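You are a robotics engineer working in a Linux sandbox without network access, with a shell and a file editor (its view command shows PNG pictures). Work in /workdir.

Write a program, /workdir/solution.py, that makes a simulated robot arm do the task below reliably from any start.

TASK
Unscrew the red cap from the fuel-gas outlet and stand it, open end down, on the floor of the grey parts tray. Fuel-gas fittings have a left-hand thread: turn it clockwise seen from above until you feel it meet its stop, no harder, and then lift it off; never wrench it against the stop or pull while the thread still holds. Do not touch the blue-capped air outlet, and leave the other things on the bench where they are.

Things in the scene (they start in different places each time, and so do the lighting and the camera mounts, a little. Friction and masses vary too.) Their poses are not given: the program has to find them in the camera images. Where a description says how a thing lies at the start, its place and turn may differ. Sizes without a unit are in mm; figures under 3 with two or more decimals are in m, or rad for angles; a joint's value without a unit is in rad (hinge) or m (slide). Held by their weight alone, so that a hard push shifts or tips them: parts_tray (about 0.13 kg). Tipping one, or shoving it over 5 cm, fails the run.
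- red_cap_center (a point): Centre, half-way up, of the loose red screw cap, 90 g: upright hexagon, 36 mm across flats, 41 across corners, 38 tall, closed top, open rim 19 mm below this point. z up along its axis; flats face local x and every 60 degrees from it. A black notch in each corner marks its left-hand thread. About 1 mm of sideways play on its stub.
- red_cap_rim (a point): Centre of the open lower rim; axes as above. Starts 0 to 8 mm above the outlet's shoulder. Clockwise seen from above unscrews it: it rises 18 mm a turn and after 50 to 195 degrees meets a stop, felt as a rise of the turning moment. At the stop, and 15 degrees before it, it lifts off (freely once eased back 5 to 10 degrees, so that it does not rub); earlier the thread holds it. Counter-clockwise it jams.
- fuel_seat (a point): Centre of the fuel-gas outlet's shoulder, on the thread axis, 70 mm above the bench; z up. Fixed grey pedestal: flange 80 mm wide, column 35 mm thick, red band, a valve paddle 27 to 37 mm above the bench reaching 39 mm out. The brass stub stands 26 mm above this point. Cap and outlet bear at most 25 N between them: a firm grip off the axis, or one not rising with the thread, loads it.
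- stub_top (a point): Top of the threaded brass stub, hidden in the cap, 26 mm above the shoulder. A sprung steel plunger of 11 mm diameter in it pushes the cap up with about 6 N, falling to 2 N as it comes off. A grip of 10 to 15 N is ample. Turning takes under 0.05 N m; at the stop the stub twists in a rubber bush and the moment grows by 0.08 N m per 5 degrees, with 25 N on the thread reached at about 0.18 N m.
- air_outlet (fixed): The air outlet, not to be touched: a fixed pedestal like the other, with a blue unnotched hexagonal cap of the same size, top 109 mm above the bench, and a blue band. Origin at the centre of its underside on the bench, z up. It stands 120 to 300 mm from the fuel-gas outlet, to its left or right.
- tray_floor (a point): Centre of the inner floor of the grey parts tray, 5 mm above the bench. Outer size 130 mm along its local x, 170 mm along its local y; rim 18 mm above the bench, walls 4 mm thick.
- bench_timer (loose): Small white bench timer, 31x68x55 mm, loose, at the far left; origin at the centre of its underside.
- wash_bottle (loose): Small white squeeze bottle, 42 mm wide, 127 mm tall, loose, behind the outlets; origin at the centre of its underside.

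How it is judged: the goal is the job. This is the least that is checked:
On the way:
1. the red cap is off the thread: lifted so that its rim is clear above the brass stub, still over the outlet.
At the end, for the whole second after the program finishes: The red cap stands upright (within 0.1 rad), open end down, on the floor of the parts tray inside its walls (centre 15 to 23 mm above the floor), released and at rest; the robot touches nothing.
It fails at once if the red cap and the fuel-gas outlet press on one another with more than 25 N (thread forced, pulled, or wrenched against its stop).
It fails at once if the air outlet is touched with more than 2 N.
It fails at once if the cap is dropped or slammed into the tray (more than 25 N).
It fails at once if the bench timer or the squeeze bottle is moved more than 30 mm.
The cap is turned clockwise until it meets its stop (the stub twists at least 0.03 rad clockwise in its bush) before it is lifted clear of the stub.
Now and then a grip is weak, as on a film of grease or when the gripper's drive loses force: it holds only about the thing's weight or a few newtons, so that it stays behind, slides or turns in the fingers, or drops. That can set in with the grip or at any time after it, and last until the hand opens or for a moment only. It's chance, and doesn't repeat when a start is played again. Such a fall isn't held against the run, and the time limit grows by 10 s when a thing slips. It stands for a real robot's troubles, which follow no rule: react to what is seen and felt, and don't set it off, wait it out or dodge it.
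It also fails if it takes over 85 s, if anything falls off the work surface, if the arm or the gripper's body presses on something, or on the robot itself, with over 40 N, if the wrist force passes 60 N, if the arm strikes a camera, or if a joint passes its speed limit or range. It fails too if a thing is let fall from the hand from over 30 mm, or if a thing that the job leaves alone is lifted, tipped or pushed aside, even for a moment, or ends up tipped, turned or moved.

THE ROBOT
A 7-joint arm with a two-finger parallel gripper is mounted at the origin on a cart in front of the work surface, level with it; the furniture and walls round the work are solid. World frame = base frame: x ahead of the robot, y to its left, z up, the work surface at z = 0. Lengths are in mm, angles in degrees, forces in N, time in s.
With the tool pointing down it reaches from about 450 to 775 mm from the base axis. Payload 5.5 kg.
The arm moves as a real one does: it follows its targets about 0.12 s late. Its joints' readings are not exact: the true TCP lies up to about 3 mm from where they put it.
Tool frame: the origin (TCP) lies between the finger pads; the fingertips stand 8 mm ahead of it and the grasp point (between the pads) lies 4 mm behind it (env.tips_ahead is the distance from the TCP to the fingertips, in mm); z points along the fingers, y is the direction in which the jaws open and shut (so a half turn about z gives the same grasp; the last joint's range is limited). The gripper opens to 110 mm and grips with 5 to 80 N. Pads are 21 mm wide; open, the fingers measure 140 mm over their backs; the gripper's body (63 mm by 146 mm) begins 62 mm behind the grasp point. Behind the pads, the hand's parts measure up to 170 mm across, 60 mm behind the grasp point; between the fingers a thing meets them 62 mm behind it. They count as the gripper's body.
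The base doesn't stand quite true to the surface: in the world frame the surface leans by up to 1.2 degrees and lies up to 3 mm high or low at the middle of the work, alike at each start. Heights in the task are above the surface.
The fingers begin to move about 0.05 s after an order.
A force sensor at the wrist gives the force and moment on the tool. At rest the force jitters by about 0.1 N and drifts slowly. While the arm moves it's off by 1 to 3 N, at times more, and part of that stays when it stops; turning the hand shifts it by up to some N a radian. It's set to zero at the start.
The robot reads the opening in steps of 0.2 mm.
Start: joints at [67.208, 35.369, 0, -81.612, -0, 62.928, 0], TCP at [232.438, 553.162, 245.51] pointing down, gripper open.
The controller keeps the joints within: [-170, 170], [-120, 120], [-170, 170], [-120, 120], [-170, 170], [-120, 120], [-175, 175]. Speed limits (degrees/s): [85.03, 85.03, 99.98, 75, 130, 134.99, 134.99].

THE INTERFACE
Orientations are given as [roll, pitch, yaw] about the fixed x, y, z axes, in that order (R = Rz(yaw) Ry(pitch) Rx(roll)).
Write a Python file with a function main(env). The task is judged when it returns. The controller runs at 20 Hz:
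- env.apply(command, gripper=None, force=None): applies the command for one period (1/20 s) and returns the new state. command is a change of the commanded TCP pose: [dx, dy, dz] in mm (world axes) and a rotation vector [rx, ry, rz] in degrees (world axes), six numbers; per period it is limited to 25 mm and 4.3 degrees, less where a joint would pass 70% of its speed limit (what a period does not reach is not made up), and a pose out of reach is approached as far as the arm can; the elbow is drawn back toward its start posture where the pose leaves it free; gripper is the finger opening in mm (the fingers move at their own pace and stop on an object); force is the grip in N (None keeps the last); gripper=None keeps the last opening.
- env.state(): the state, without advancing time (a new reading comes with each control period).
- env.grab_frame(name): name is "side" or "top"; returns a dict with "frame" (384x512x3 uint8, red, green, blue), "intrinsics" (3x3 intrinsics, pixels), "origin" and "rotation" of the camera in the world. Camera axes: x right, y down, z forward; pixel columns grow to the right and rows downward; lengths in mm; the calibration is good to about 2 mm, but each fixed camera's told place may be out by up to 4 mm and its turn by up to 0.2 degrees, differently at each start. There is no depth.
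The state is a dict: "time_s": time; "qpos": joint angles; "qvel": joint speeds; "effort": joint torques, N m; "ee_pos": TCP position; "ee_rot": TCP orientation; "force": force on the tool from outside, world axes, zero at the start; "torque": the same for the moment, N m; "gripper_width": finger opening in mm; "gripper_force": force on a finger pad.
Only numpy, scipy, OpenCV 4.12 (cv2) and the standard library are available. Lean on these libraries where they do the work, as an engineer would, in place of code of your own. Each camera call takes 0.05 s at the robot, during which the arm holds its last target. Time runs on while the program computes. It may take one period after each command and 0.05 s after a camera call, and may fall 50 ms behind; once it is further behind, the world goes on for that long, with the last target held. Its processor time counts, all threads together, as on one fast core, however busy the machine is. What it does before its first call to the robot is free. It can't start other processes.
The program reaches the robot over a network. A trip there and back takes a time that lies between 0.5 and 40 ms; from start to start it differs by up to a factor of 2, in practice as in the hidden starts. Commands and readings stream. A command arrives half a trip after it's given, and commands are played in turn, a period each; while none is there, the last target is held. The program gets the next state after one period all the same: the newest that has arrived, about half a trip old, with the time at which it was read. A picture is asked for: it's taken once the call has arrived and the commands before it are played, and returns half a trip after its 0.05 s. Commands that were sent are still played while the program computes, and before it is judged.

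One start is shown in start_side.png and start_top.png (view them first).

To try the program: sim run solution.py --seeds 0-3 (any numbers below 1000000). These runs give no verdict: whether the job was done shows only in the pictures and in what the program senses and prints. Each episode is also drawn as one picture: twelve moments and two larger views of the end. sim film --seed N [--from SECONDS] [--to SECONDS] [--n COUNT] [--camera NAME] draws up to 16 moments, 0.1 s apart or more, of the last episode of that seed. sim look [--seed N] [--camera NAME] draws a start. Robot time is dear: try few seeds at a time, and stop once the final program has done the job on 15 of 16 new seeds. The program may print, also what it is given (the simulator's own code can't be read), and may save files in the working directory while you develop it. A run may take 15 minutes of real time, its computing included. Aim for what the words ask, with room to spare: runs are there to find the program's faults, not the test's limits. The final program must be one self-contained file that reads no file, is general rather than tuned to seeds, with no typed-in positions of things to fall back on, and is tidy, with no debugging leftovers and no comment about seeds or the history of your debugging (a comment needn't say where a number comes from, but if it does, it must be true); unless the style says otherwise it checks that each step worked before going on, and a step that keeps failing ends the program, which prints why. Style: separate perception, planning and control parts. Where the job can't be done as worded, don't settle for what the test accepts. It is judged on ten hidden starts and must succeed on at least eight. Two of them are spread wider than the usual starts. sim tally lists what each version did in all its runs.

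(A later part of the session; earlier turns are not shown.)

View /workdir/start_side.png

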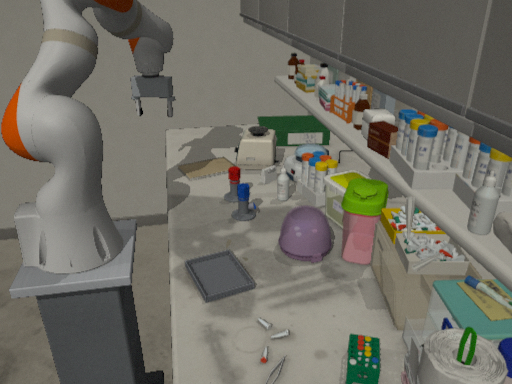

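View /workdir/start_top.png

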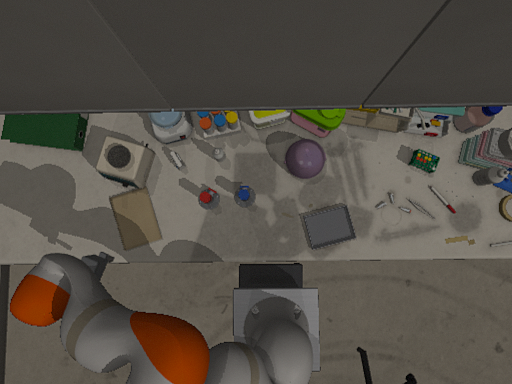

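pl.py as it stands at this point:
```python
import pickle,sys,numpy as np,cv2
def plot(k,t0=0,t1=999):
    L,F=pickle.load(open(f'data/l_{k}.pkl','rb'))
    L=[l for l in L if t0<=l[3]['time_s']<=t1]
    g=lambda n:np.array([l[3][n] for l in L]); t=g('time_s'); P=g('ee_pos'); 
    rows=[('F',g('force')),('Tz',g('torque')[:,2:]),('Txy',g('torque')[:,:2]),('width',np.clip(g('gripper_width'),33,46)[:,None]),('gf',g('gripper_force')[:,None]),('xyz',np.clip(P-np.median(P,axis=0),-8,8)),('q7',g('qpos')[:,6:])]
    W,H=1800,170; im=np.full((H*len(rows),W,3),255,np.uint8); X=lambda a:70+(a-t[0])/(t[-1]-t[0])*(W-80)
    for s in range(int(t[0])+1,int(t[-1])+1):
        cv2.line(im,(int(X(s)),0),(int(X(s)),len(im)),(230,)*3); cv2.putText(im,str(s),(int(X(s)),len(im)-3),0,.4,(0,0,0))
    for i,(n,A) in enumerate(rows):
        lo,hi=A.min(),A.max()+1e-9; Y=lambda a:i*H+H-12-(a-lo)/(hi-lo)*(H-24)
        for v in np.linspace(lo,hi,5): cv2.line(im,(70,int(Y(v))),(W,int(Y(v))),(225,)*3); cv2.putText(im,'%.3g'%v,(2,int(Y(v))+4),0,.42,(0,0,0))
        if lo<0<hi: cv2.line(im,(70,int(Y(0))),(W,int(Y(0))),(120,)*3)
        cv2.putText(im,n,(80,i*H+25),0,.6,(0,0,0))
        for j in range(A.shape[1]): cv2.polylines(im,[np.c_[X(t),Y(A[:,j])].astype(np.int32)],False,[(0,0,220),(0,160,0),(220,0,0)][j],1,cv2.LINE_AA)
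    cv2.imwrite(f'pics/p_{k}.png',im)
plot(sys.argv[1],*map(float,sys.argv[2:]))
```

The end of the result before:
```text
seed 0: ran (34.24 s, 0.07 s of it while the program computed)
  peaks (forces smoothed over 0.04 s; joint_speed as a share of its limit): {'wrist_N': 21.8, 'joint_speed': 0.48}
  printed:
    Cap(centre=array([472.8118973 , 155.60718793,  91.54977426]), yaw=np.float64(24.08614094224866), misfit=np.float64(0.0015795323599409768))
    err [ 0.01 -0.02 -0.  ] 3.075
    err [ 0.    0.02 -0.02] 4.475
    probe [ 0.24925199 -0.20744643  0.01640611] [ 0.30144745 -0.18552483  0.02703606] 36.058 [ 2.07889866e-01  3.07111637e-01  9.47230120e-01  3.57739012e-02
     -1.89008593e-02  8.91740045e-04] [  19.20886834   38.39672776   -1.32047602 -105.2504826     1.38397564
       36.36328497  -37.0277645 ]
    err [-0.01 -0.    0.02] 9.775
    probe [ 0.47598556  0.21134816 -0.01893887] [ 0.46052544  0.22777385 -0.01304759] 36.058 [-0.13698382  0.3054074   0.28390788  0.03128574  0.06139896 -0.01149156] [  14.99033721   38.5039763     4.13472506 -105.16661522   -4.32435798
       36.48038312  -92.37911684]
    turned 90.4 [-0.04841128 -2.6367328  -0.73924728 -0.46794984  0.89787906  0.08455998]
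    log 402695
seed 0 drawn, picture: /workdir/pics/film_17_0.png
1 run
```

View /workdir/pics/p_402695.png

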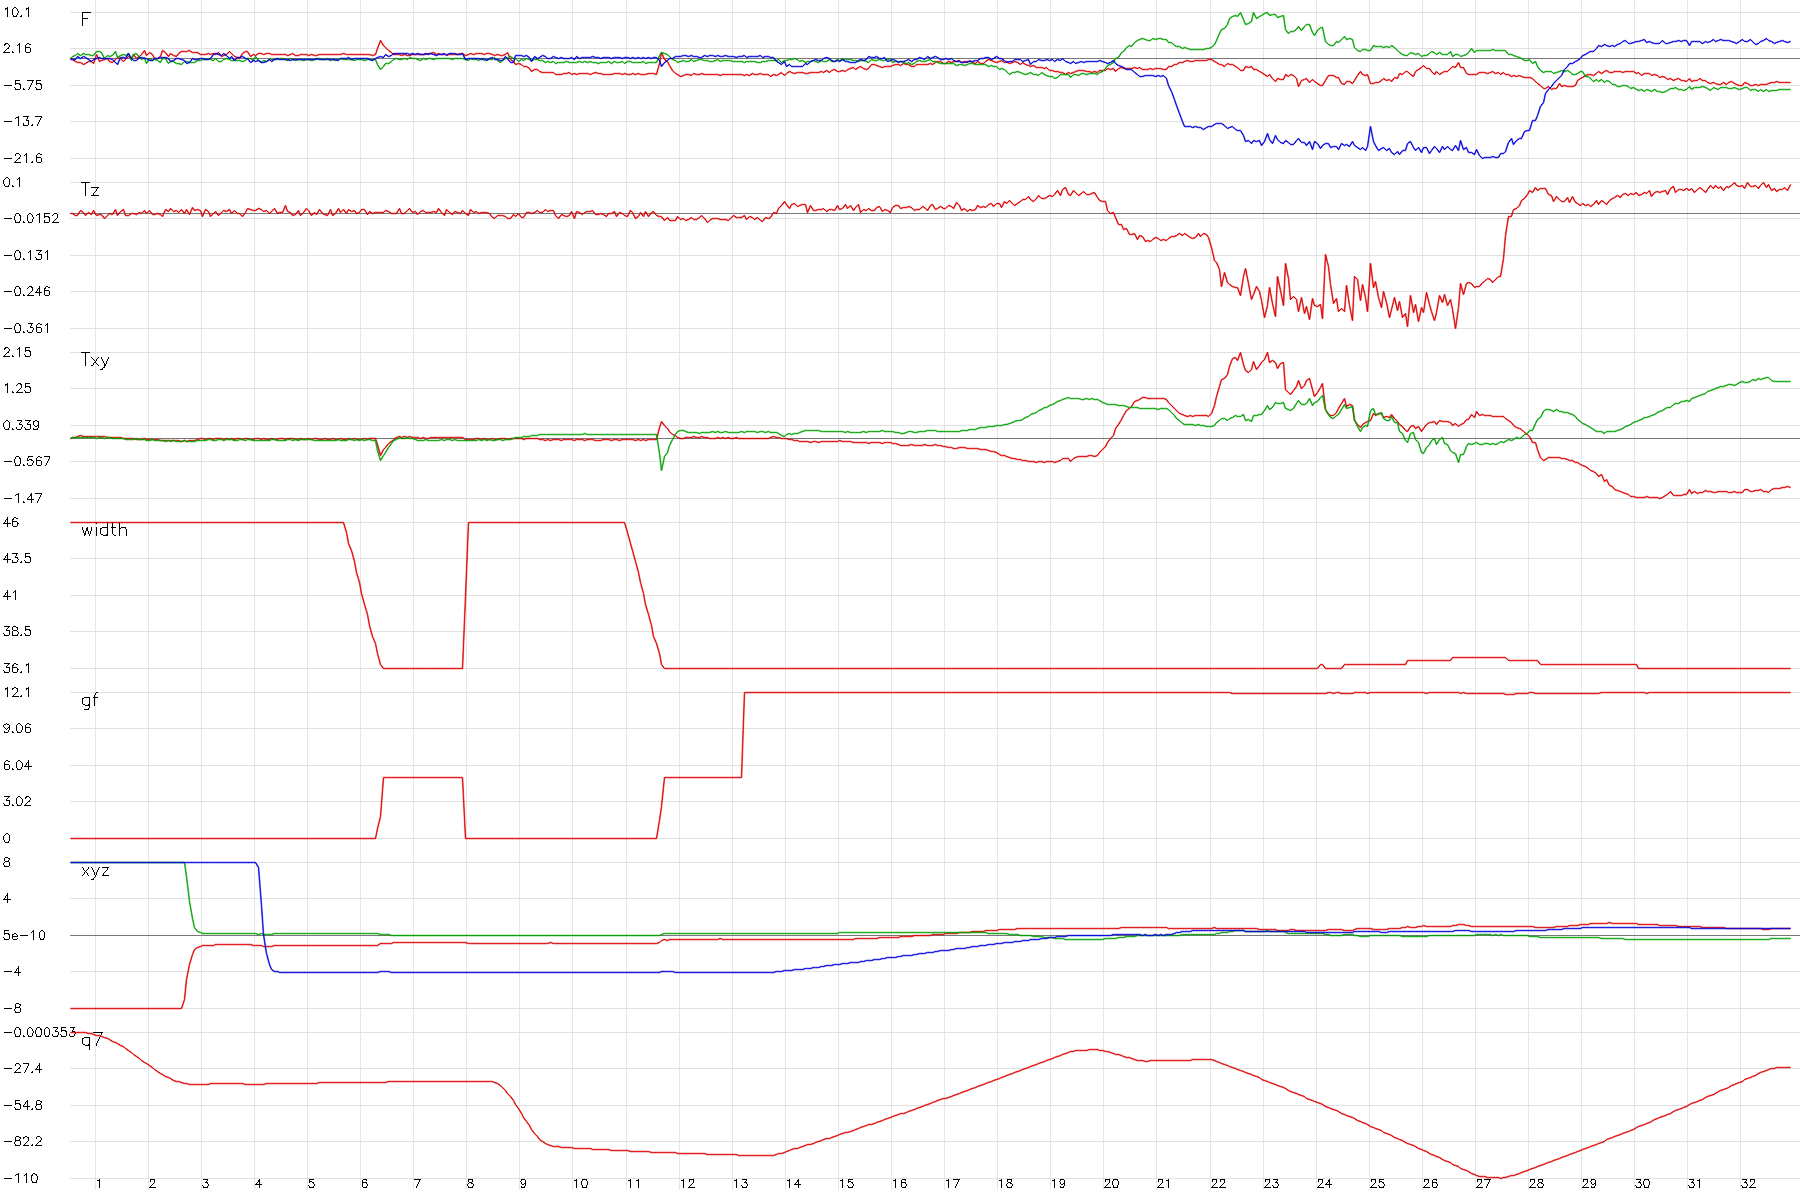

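```bash
cd /workdir; sed '/^def main/,$d' e1.py > e2.py; cat >> e2.py <<'E'
def main(env):
    top,side=[View([env.grab_frame(n) for _ in range(3)]) for n in('top','side')]
    c=find_cap_on_outlet(top,side)
    a=Arm(env); az=np.degrees(np.arctan2(c.centre[1],c.centre[0]))
    a.move(c.centre+UP*70,az-180-110,g=64); a.wait(10)
    for i in range(80): a.step(r=(0,0,2.75))
    a.wait(20)
    for i in range(200): a.step((0,0,.055),r=(0,0,-1.1))
    a.wait(20)
    for n in('top','side'): env.grab_frame(n)
E
cat p_head.py p_perc.py e2.py p_log.py > x.py; sim run x.py --seeds 0-1; python3 pl.py 402695;python3 pl.py 404910
python3 -c "
import cv2,numpy as np
cv2.imwrite('pics/p.png',np.vstack([cv2.imread('pics/p_402695.png')[:510],cv2.imread('pics/p_404910.png')[:510],cv2.imread('pics/p_404910.png')[-170:]]))"
```

View /workdir/pics/p.png

```text
seed 0: ran (21.87 s, 0.07 s of it while the program computed)
  peaks (forces smoothed over 0.04 s; joint_speed as a share of its limit): {'wrist_N': 0.56, 'joint_speed': 0.38}
  printed:
    err [ 0.01 -0.01  0.  ] 3.925
    log 402695
seed 1: ran (22.19 s, 0.08 s of it while the program computed)
  peaks (forces smoothed over 0.04 s; joint_speed as a share of its limit): {'wrist_N': 0.63, 'joint_speed': 0.39}
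  printed:
    err [ 0.03 -0.01  0.01] 4.2333
    log 404910
seed 0 drawn, picture: /workdir/pics/film_19_0.png
seed 1 drawn, picture: /workdir/pics/film_19_1.png
2 run
```

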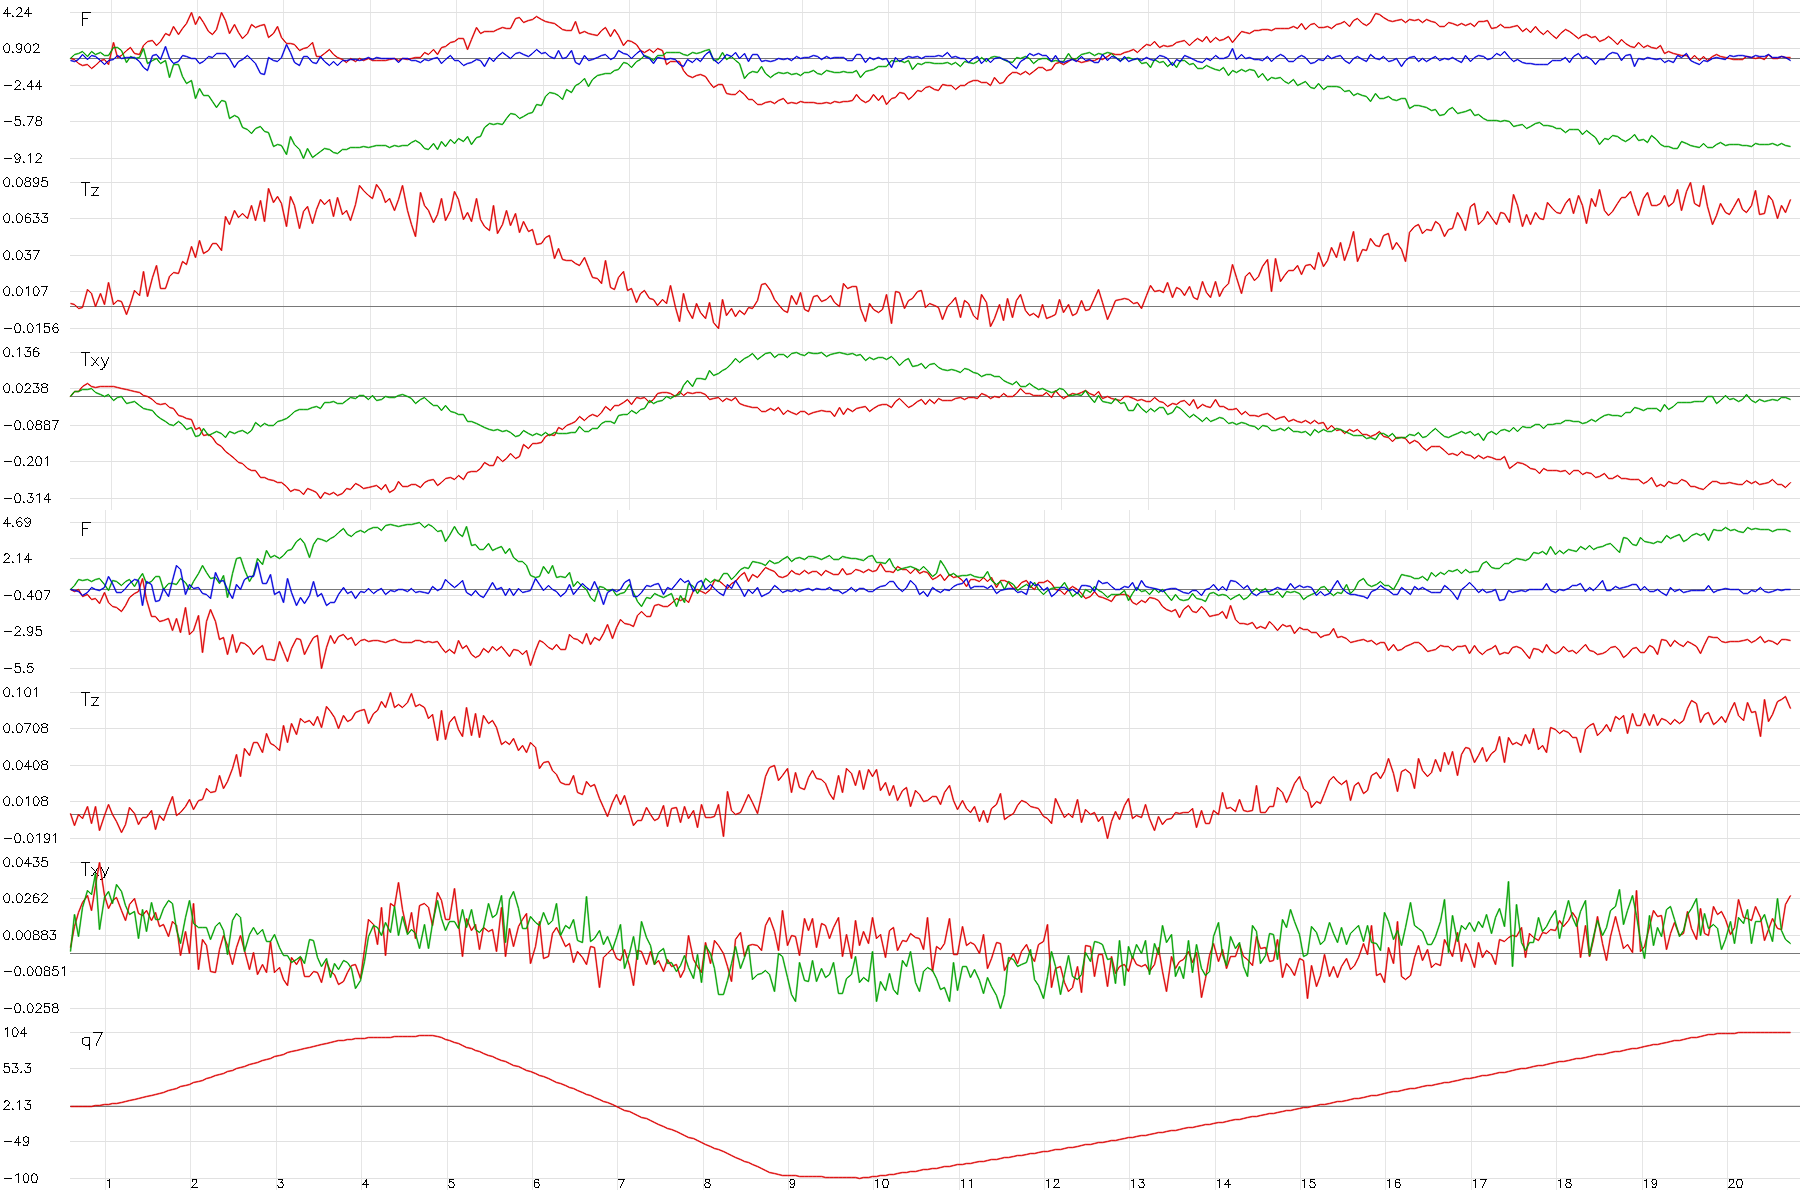

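```bash
cd /workdir; cat > b.py <<'E'
import pickle,numpy as np,cv2
np.set_printoptions(precision=3,suppress=True,linewidth=150)
I=[]
for k in(402695,404910):
    L,F=pickle.load(open(f'data/l_{k}.pkl','rb'))
    g=lambda n:np.array([l[3][n] for l in L]); W=np.c_[g('force'),g('torque')]; y=np.radians(g('ee_rot')[:,2]); c=np.array([l[0][5] for l in L])
    A=np.c_[y*0+1,np.cos(y),np.sin(y)]; m=c==2.75; C=np.linalg.lstsq(A[m],W[m],rcond=None)[0]; r=W-A@C
    print(C); print(r[m].std(0)); i=np.where(m)[0][-1]+1
    for j in range(i,len(r),20): print(r[j:j+20].mean(0),r[j:j+20].std(0))
    I.append(np.hstack([f[2]['frame'] for f in F[-2:]]))
cv2.imwrite('pics/a.png',cv2.resize(np.vstack(I)[...,::-1],None,fx=1.7,fy=1.7))
E
python3 b.py
```

View /workdir/pics/a.png

```text
[[-0.889 -3.953 -0.076 -0.135  0.025  0.032]
 [-4.027 -0.806 -0.244 -0.032  0.14  -0.007]
 [ 0.931 -4.214 -0.102 -0.138 -0.032  0.036]]
[0.344 0.355 0.345 0.007 0.007 0.007]
[ 0.055 -0.211  0.144 -0.001 -0.007  0.006] [0.149 0.183 0.178 0.007 0.005 0.006]
[ 0.095 -0.11   0.086 -0.    -0.007  0.007] [0.288 0.267 0.266 0.008 0.007 0.008]
[ 0.019 -0.399 -0.007 -0.003 -0.002  0.003] [0.265 0.188 0.299 0.005 0.006 0.007]
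[ 0.107 -0.264 -0.159  0.001 -0.004 -0.   ] [0.186 0.311 0.334 0.008 0.008 0.006]
[ 0.133 -0.073 -0.197 -0.007 -0.001 -0.001] [0.188 0.279 0.246 0.006 0.01  0.005]
[-0.026 -0.037 -0.179 -0.005 -0.003 -0.003] [0.241 0.223 0.285 0.008 0.006 0.007]
[ 0.086 -0.034 -0.204 -0.006 -0.001 -0.001] [0.211 0.22  0.242 0.006 0.007 0.006]
[ 0.203  0.002 -0.225 -0.004 -0.003  0.002] [0.3   0.246 0.228 0.007 0.008 0.006]
[ 0.062  0.175 -0.09  -0.008 -0.003  0.006] [0.201 0.196 0.288 0.008 0.007 0.007]
[-0.007  0.308 -0.075 -0.005  0.001  0.004] [0.242 0.273 0.371 0.007 0.005 0.006]
[-0.085  0.184  0.034 -0.004  0.001  0.008] [0.203 0.271 0.291 0.008 0.007 0.006]
[ 0.131  0.261  0.291  0.006 -0.006  0.003] [0.149 0.113 0.152 0.005 0.008 0.006]
[[-1.713  2.447  0.024  0.009  0.004  0.041]
 [ 1.482  2.517  0.003  0.01  -0.005  0.024]
 [-2.346  1.43  -0.043  0.008  0.012  0.036]]
[0.328 0.373 0.371 0.007 0.006 0.008]
[ 0.079 -0.143 -0.123  0.003 -0.002  0.009] [0.164 0.135 0.131 0.007 0.006 0.008]
[ 0.292 -0.178 -0.011  0.002 -0.001  0.007] [0.191 0.19  0.288 0.006 0.007 0.006]
[ 0.073 -0.079  0.002  0.001 -0.005  0.003] [0.219 0.297 0.236 0.006 0.007 0.007]
[ 0.223 -0.127  0.028 -0.003 -0.001  0.002] [0.241 0.264 0.31  0.009 0.007 0.007]
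[ 0.257  0.018 -0.001 -0.001 -0.001  0.   ] [0.282 0.268 0.206 0.004 0.008 0.006]
[ 0.205 -0.015 -0.017  0.002 -0.003 -0.002] [0.309 0.225 0.28  0.006 0.008 0.008]
[ 0.169 -0.156 -0.078 -0.006 -0.     0.002] [0.205 0.277 0.31  0.005 0.006 0.008]
[ 0.055 -0.064 -0.097 -0.005 -0.003  0.001] [0.207 0.218 0.235 0.008 0.007 0.007]
[ 0.162 -0.081 -0.148 -0.004 -0.004  0.003] [0.243 0.199 0.295 0.005 0.009 0.007]
[ 0.172 -0.076  0.086 -0.002 -0.001  0.001] [0.213 0.258 0.215 0.007 0.007 0.006]
[-0.027 -0.373 -0.022 -0.005 -0.001  0.002] [0.311 0.232 0.19  0.008 0.008 0.006]
[ 0.072 -0.319 -0.058 -0.002 -0.003  0.002] [0.151 0.169 0.131 0.006 0.006 0.008]
```

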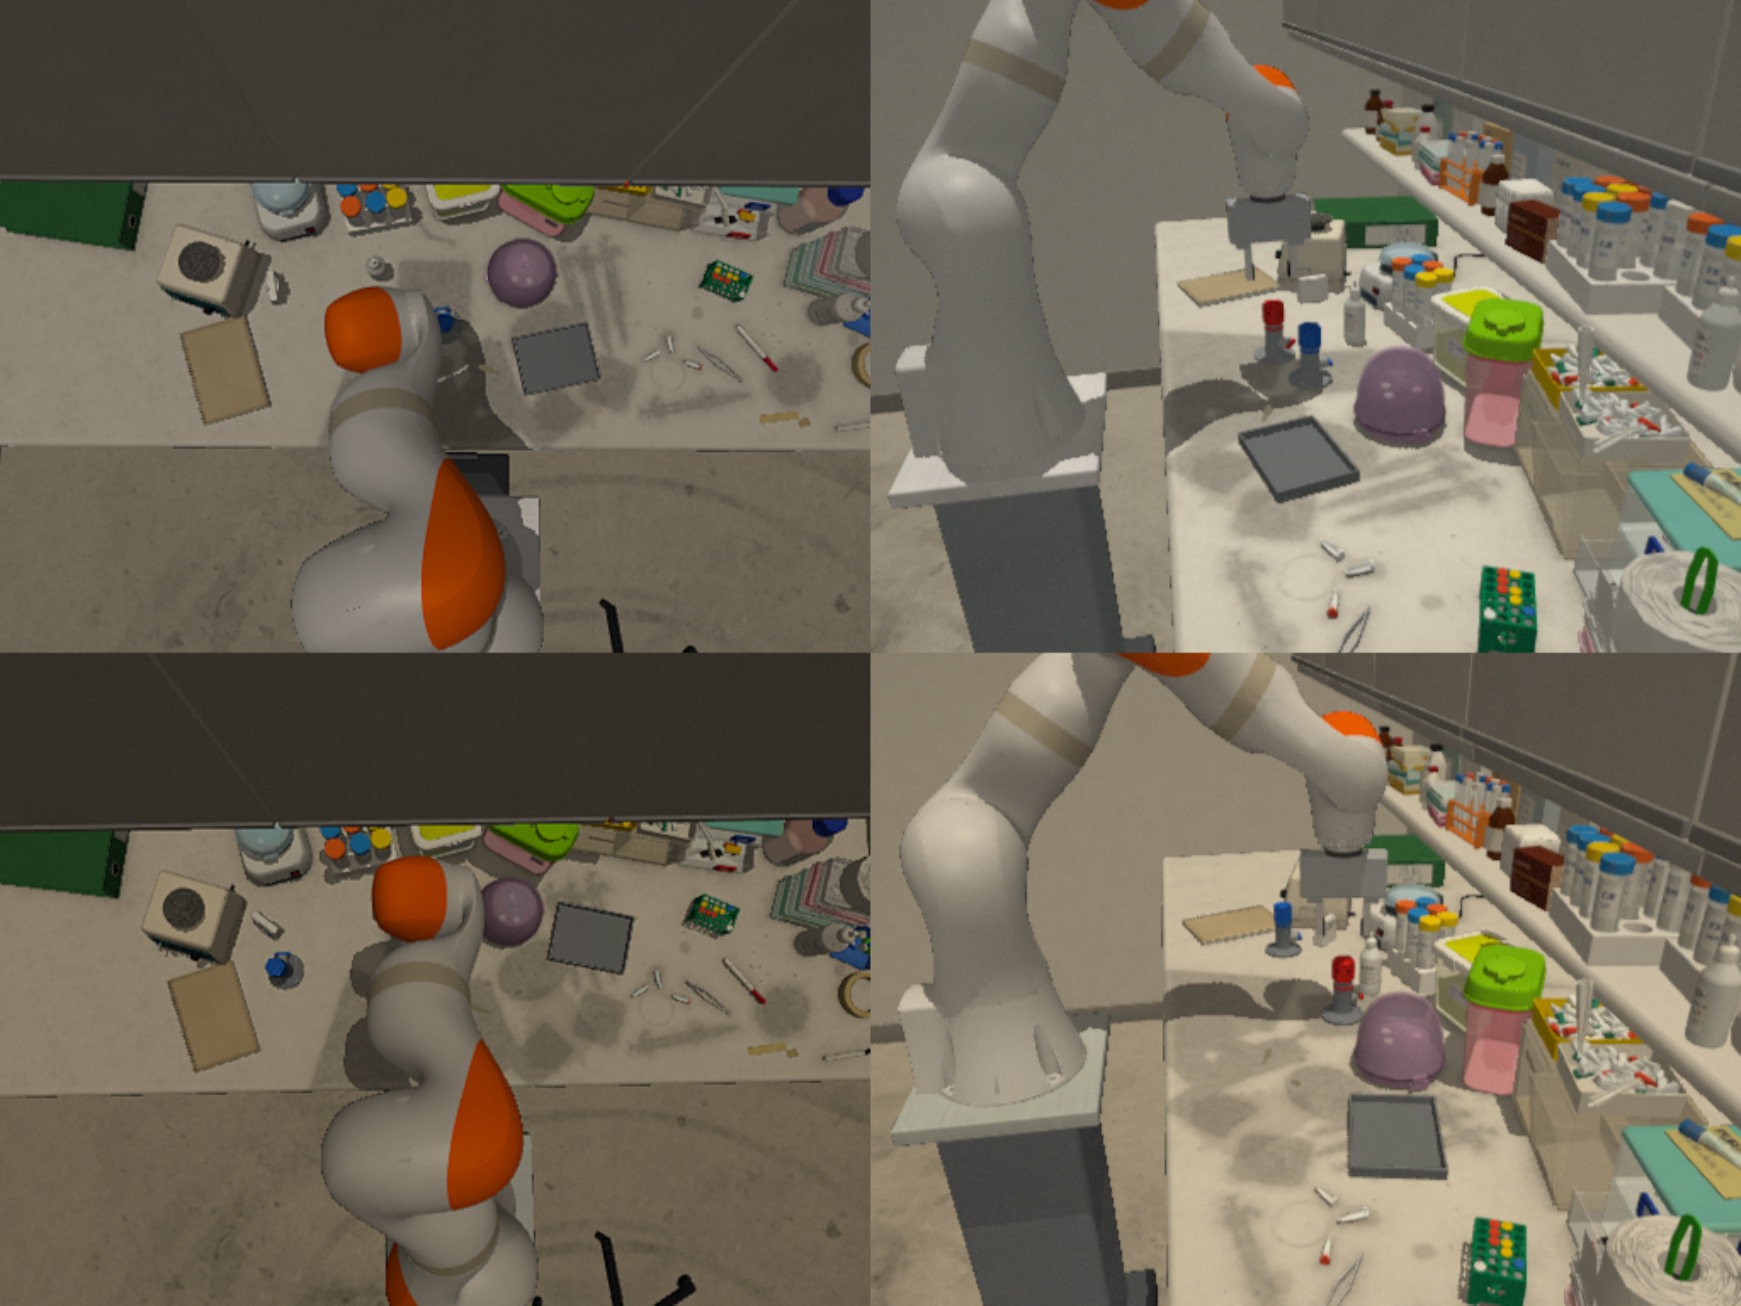

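```bash
cd /workdir; cat > p_plan.py <<'E'
# -------------------------------------------------------------------- planning

TRAVEL_HEIGHT = 185.0
SWEEP = 215.0


def azimuth(point):
    return np.degrees(np.arctan2(point[1], point[0]))


def neutral_yaw(point):
    """The hand's yaw over a point with the last joint in the middle of its range."""
    return azimuth(point) - 180.0


def yaw_on_flats(cap_yaw, near):
    """The hand yaw closest to near that puts the pads on two flats."""
    return near + wrap(cap_yaw + 90.0 - near, 60.0)


E
cat > p_ctl.py <<'E'
# --------------------------------------------------------------------- control

OPEN = 62.0
SHUT = 20.0
TOUCH_GRIP = 5.0
TURN_GRIP = 12.0


def hand_rotation(yaw):
    return Rotation.from_euler("xyz", [180.0, 0.0, yaw], degrees=True)


class Arm:
    """Moves the hand, and reads the wrist sensor with its yaw-dependent offset taken out."""

    def __init__(self, env):
        self.env = env
        self.state = env.state()
        self.position = np.array(self.state["ee_pos"], float)
        self.yaw = neutral_yaw(self.position) - self.state["qpos"][6]
        self.offset = np.zeros((3, 6))
        self.readings = []
        self.adopt_measured_pose()

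    @property
    def width(self):
        return self.state["gripper_width"]

    @property
    def measured_yaw(self):
        return self.yaw + wrap(self.state["ee_rot"][2] - self.yaw)

    def adopt_measured_pose(self):
        self.position = np.array(self.state["ee_pos"], float)
        self.rotation = Rotation.from_euler("xyz", self.state["ee_rot"], degrees=True)
        self.yaw = self.measured_yaw

    def step(self, shift=(0.0, 0.0, 0.0), turn=0.0, opening=None, grip=None):
        self.position = self.position + shift
        self.yaw += turn
        rotation = hand_rotation(self.yaw)
        change = (rotation * self.rotation.inv()).as_rotvec(degrees=True)
        self.rotation = rotation
        self.state = self.env.apply(np.r_[shift, change], gripper=opening, force=grip)
        terms = np.r_[1.0, heading(self.state["ee_rot"][2])[:2]]
        self.readings.append(np.r_[terms, self.state["force"], self.state["torque"]])

    def hold(self, seconds, opening=None, grip=None):
        for _ in range(round(seconds / PERIOD)):
            self.step(opening=opening, grip=grip)

    def wrench(self, samples=1):
        recent = np.mean(self.readings[-samples:], axis=0)
        return recent[3:] - recent[:3] @ self.offset

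    def force(self, samples=1):
        return self.wrench(samples)[:3]

    def moment(self, samples=1):
        """The moment about the vertical; positive resists a clockwise turn."""
        return self.wrench(samples)[5]

    def tare(self):
        self.hold(0.3)
        self.offset[0] += self.wrench(8)

    def glide(self, position, yaw, speed, opening=None):
        shift, turn = position - self.position, yaw - self.yaw
        duration = max(np.linalg.norm(shift) / speed, abs(turn) / 72.0, 0.1)
        profile = np.convolve(np.ones(int(np.ceil(duration / PERIOD))), np.hanning(10)[1:-1])
        for share in profile / profile.sum():
            self.step(share * shift, share * turn, opening)

    def move(self, position, yaw=None, speed=220.0, opening=None):
        """Go to a pose along a straight line and check that the hand arrived."""
        yaw = self.yaw if yaw is None else yaw
        for _ in range(3):
            self.glide(position, yaw, speed, opening)
            self.hold(0.3)
            self.adopt_measured_pose()
            if np.linalg.norm(position - self.position) < 1.0 and abs(yaw - self.yaw) < 1.0:
                return
        raise StepFailed(f"the hand cannot reach {np.round(position)}")

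    def learn_sensor_offset(self, yaw):
        """Turn the empty hand to a yaw and fit the sensor's offset to what it read meanwhile."""
        first = len(self.readings)
        self.move(self.position, yaw)
        sweep = np.array(self.readings[first:])
        self.offset = np.linalg.lstsq(sweep[:, :3], sweep[:, 3:], rcond=None)[0]


def give_way(force, gain=0.012):
    """A small level step that eases a sideways force."""
    return np.clip(gain * force, -0.15, 0.15) * [1.0, 1.0, 0.0]


def centre_on_cap(arm):
    """Close the jaws gently, giving way along them, until both pads rest on the cap."""
    arm.tare()
    opening, calm = arm.width, 0
    for _ in range(140):
        jaws = heading(arm.yaw + 90.0)
        push = arm.force() @ jaws
        opening = max(opening - (0.9 if abs(push) < 1.5 else 0.2), SHUT)
        twist = np.sign(arm.moment(2)) * max(abs(arm.moment(2)) - 0.04, 0.0)
        arm.step(jaws * np.clip(0.03 * push, -0.3, 0.3), 4.0 * twist, opening, TOUCH_GRIP)
        seated = arm.state["gripper_force"] > 0.5 or opening < arm.width - 6.0
        calm = calm + 1 if seated and abs(push) < 0.8 else 0
        if calm >= 5:
            break
    dbg(arm, 'centred')


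def thread_step(arm, turn):
    force = arm.force()
    rise = -turn * THREAD_RISE + 0.006 * (force[2] - np.clip(force[2], 0.5, 7.5))
    arm.step(give_way(force) + rise * UP, turn)


def turn_to_stop(arm):
    start = arm.yaw
    for _ in range(500):
        moment = arm.moment(3)
        if moment > 0.08 or start - arm.yaw > 215:
            break
        side = np.linalg.norm(arm.force(2)[:2])
        thread_step(arm, -np.clip(12.0 * (0.095 - moment), 0.15, 0.9) * np.clip(1.6 - side / 4, 0, 1))
    dbg(arm, 'stop %.1f' % (start - arm.yaw))
    for _ in range(5):
        thread_step(arm, 0)
    for _ in range(16):
        thread_step(arm, 0.75)
    arm.hold(0.3)


def lift_off(arm):
    z = arm.position[2]
    while arm.position[2] < z + 35:
        f = arm.force()
        if f[2] < -5:
            raise StepFailed('held')
        arm.step(give_way(f) + UP * (0.08 if arm.position[2] < z + 2 else 0.8))
    arm.hold(.5)
    dbg(arm, 'lifted')


def set_down(arm):
    arm.tare()
    while arm.force()[2] < 2 and arm.position[2] > 10:
        arm.step(-0.2 * UP)
    arm.hold(.5)
    dbg(arm, 'down')


E
cat > p_job.py <<'E'
def main(env):
    top, side = [View([env.grab_frame(n) for _ in range(3)]) for n in ('top', 'side')]
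    cap, tray = find_cap_on_outlet(top, side), find_tray(top, side)
    print(cap, tray)
    arm = Arm(env)
    yaw = yaw_on_flats(cap.yaw, neutral_yaw(cap.centre) + SWEEP / 2)
    arm.move(np.r_[cap.centre[:2], TRAVEL_HEIGHT], yaw - SWEEP, opening=OPEN)
    arm.learn_sensor_offset(yaw)
    arm.move(cap.centre, yaw - 60, 100)
    centre_on_cap(arm)
    arm.hold(.4, OPEN)
    arm.move(arm.position, arm.yaw + 60)
    centre_on_cap(arm)
    arm.hold(.3, SHUT, TURN_GRIP)
    turn_to_stop(arm)
    lift_off(arm)
    env.grab_frame('side')
    arm.move(np.r_[arm.position[:2], TRAVEL_HEIGHT])
    arm.move(np.r_[tray.centre[:2], TRAVEL_HEIGHT], -180)
    arm.move(tray.centre + 35 * UP)
    set_down(arm)
    arm.hold(.5, OPEN)
    arm.move(tray.centre + 100 * UP)
    env.grab_frame('side')
E
cat >> p_log.py <<'E'
def dbg(arm,m):
    print('%.1f'%arm.state['time_s'],m,arm.position.round(1),'yaw %.1f w %.1f gf %.1f'%(arm.yaw,arm.width,arm.state['gripper_force']),arm.wrench(4).round(3).tolist())
E
cat p_head.py p_perc.py p_plan.py p_ctl.py p_job.py p_log.py > x.py; sim run x.py --seeds 0-2; for k in 402695 404910 389744; do python3 pl.py $k 9; done
```

View /workdir/pics/p_402695.png

View /workdir/pics/p_404910.png

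```text
seed 0: ran (43.55 s, 0.3 s of it while the program computed)
  peaks (forces smoothed over 0.04 s; joint_speed as a share of its limit): {'wrist_N': 11.72, 'joint_speed': 0.49}
  printed:
    Cap(centre=array([472.8118973 , 155.60718793,  91.54977426]), yaw=np.float64(24.08614094224866), misfit=np.float64(0.0015795323599409768)) Tray(centre=array([ 452., -195.,    5.]), yaw=np.float64(12.0))
    11.3 centred [473.  155.4  91.6] yaw -125.9 w 36.1 gf 5.0 [-0.309, 0.264, 1.364, 0.044, 0.027, -0.0]
    15.5 centred [473.5 155.6  91.5] yaw -65.9 w 36.1 gf 5.0 [-0.265, 0.259, 0.417, 0.048, 0.039, -0.017]
    24.3 stop 150.0 [473.1 156.7  98.4] yaw -215.9 w 36.1 gf 12.0 [-0.036, -0.474, -2.697, -0.166, -0.004, 0.074]
    29.6 lifted [472.8 156.9 133.3] yaw -203.9 w 36.1 gf 12.0 [-0.372, 0.357, -0.808, 0.01, 0.011, 0.008]
    40.6 down [ 452.  -195.    17.4] yaw -180.0 w 36.1 gf 12.0 [-0.903, 0.437, 12.485, 0.211, 0.327, -0.007]
    log 402695
seed 1: ran (43.38 s, 0.32 s of it while the program computed)
  peaks (forces smoothed over 0.04 s; joint_speed as a share of its limit): {'wrist_N': 10.17, 'joint_speed': 0.49}
  printed:
    Cap(centre=array([583.20970764,  66.21691246,  87.73671597]), yaw=np.float64(13.061853293702782), misfit=np.float64(0.0028328798343498517)) Tray(centre=array([ 572., -291.,    5.]), yaw=np.float64(-12.0))
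    12.6 centred [584.7  64.7  87.8] yaw -136.9 w 36.3 gf 4.9 [-0.546, -0.608, 0.936, -0.085, 0.102, -0.0]
    16.9 centred [583.9  64.5  87.7] yaw -76.9 w 36.1 gf 5.0 [0.421, 0.192, -1.569, 0.067, -0.063, -0.017]
    22.1 stop 73.7 [585.   63.1  90.8] yaw -150.6 w 36.1 gf 12.0 [0.424, -2.7, -1.751, -0.564, -0.026, 0.076]
    27.4 lifted [585.2  62.9 125.8] yaw -138.6 w 36.1 gf 12.0 [0.407, -0.219, -1.016, 0.004, -0.005, 0.009]
    40.4 down [ 572.  -291.     9.8] yaw -180.0 w 36.1 gf 12.0 [-2.196, 1.277, 10.855, 0.41, 0.572, -0.002]
    log 404910
seed 2: ran (40.08 s, 0.29 s of it while the program computed)
  peaks (forces smoothed over 0.04 s; joint_speed as a share of its limit): {'wrist_N': 10.99, 'joint_speed': 0.49}
  printed:
    Cap(centre=array([508.48608758, 328.89500652, 101.30206803]), yaw=np.float64(-28.44185380333093), misfit=np.float64(0.0020801740419545377)) Tray(centre=array([ 404., -276.,    5.]), yaw=np.float64(15.0))
    10.8 centred [508.6 328.8 101.3] yaw -118.4 w 36.1 gf 5.0 [0.204, -0.092, 0.57, -0.02, -0.043, 0.005]
    15.1 centred [509.3 329.2 101.3] yaw -58.4 w 36.1 gf 5.0 [-0.239, -0.119, 0.154, -0.031, 0.023, -0.006]
    20.7 stop 92.5 [509.  329.5 105.5] yaw -150.9 w 36.1 gf 12.0 [-1.156, -0.149, -3.01, -0.079, 0.336, 0.083]
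    26.0 lifted [509.1 329.3 140.5] yaw -138.9 w 36.1 gf 12.0 [0.373, -0.04, -1.098, 0.007, -0.002, -0.003]
    37.2 down [ 404.  -276.    21.6] yaw -180.0 w 36.1 gf 12.0 [0.349, 0.627, 12.007, 0.311, 0.071, -0.022]
    log 389744
seed 0 drawn, picture: /workdir/pics/film_22_0.png
seed 1 drawn, picture: /workdir/pics/film_22_1.png
seed 2 drawn, picture: /workdir/pics/film_22_2.png
3 run
```

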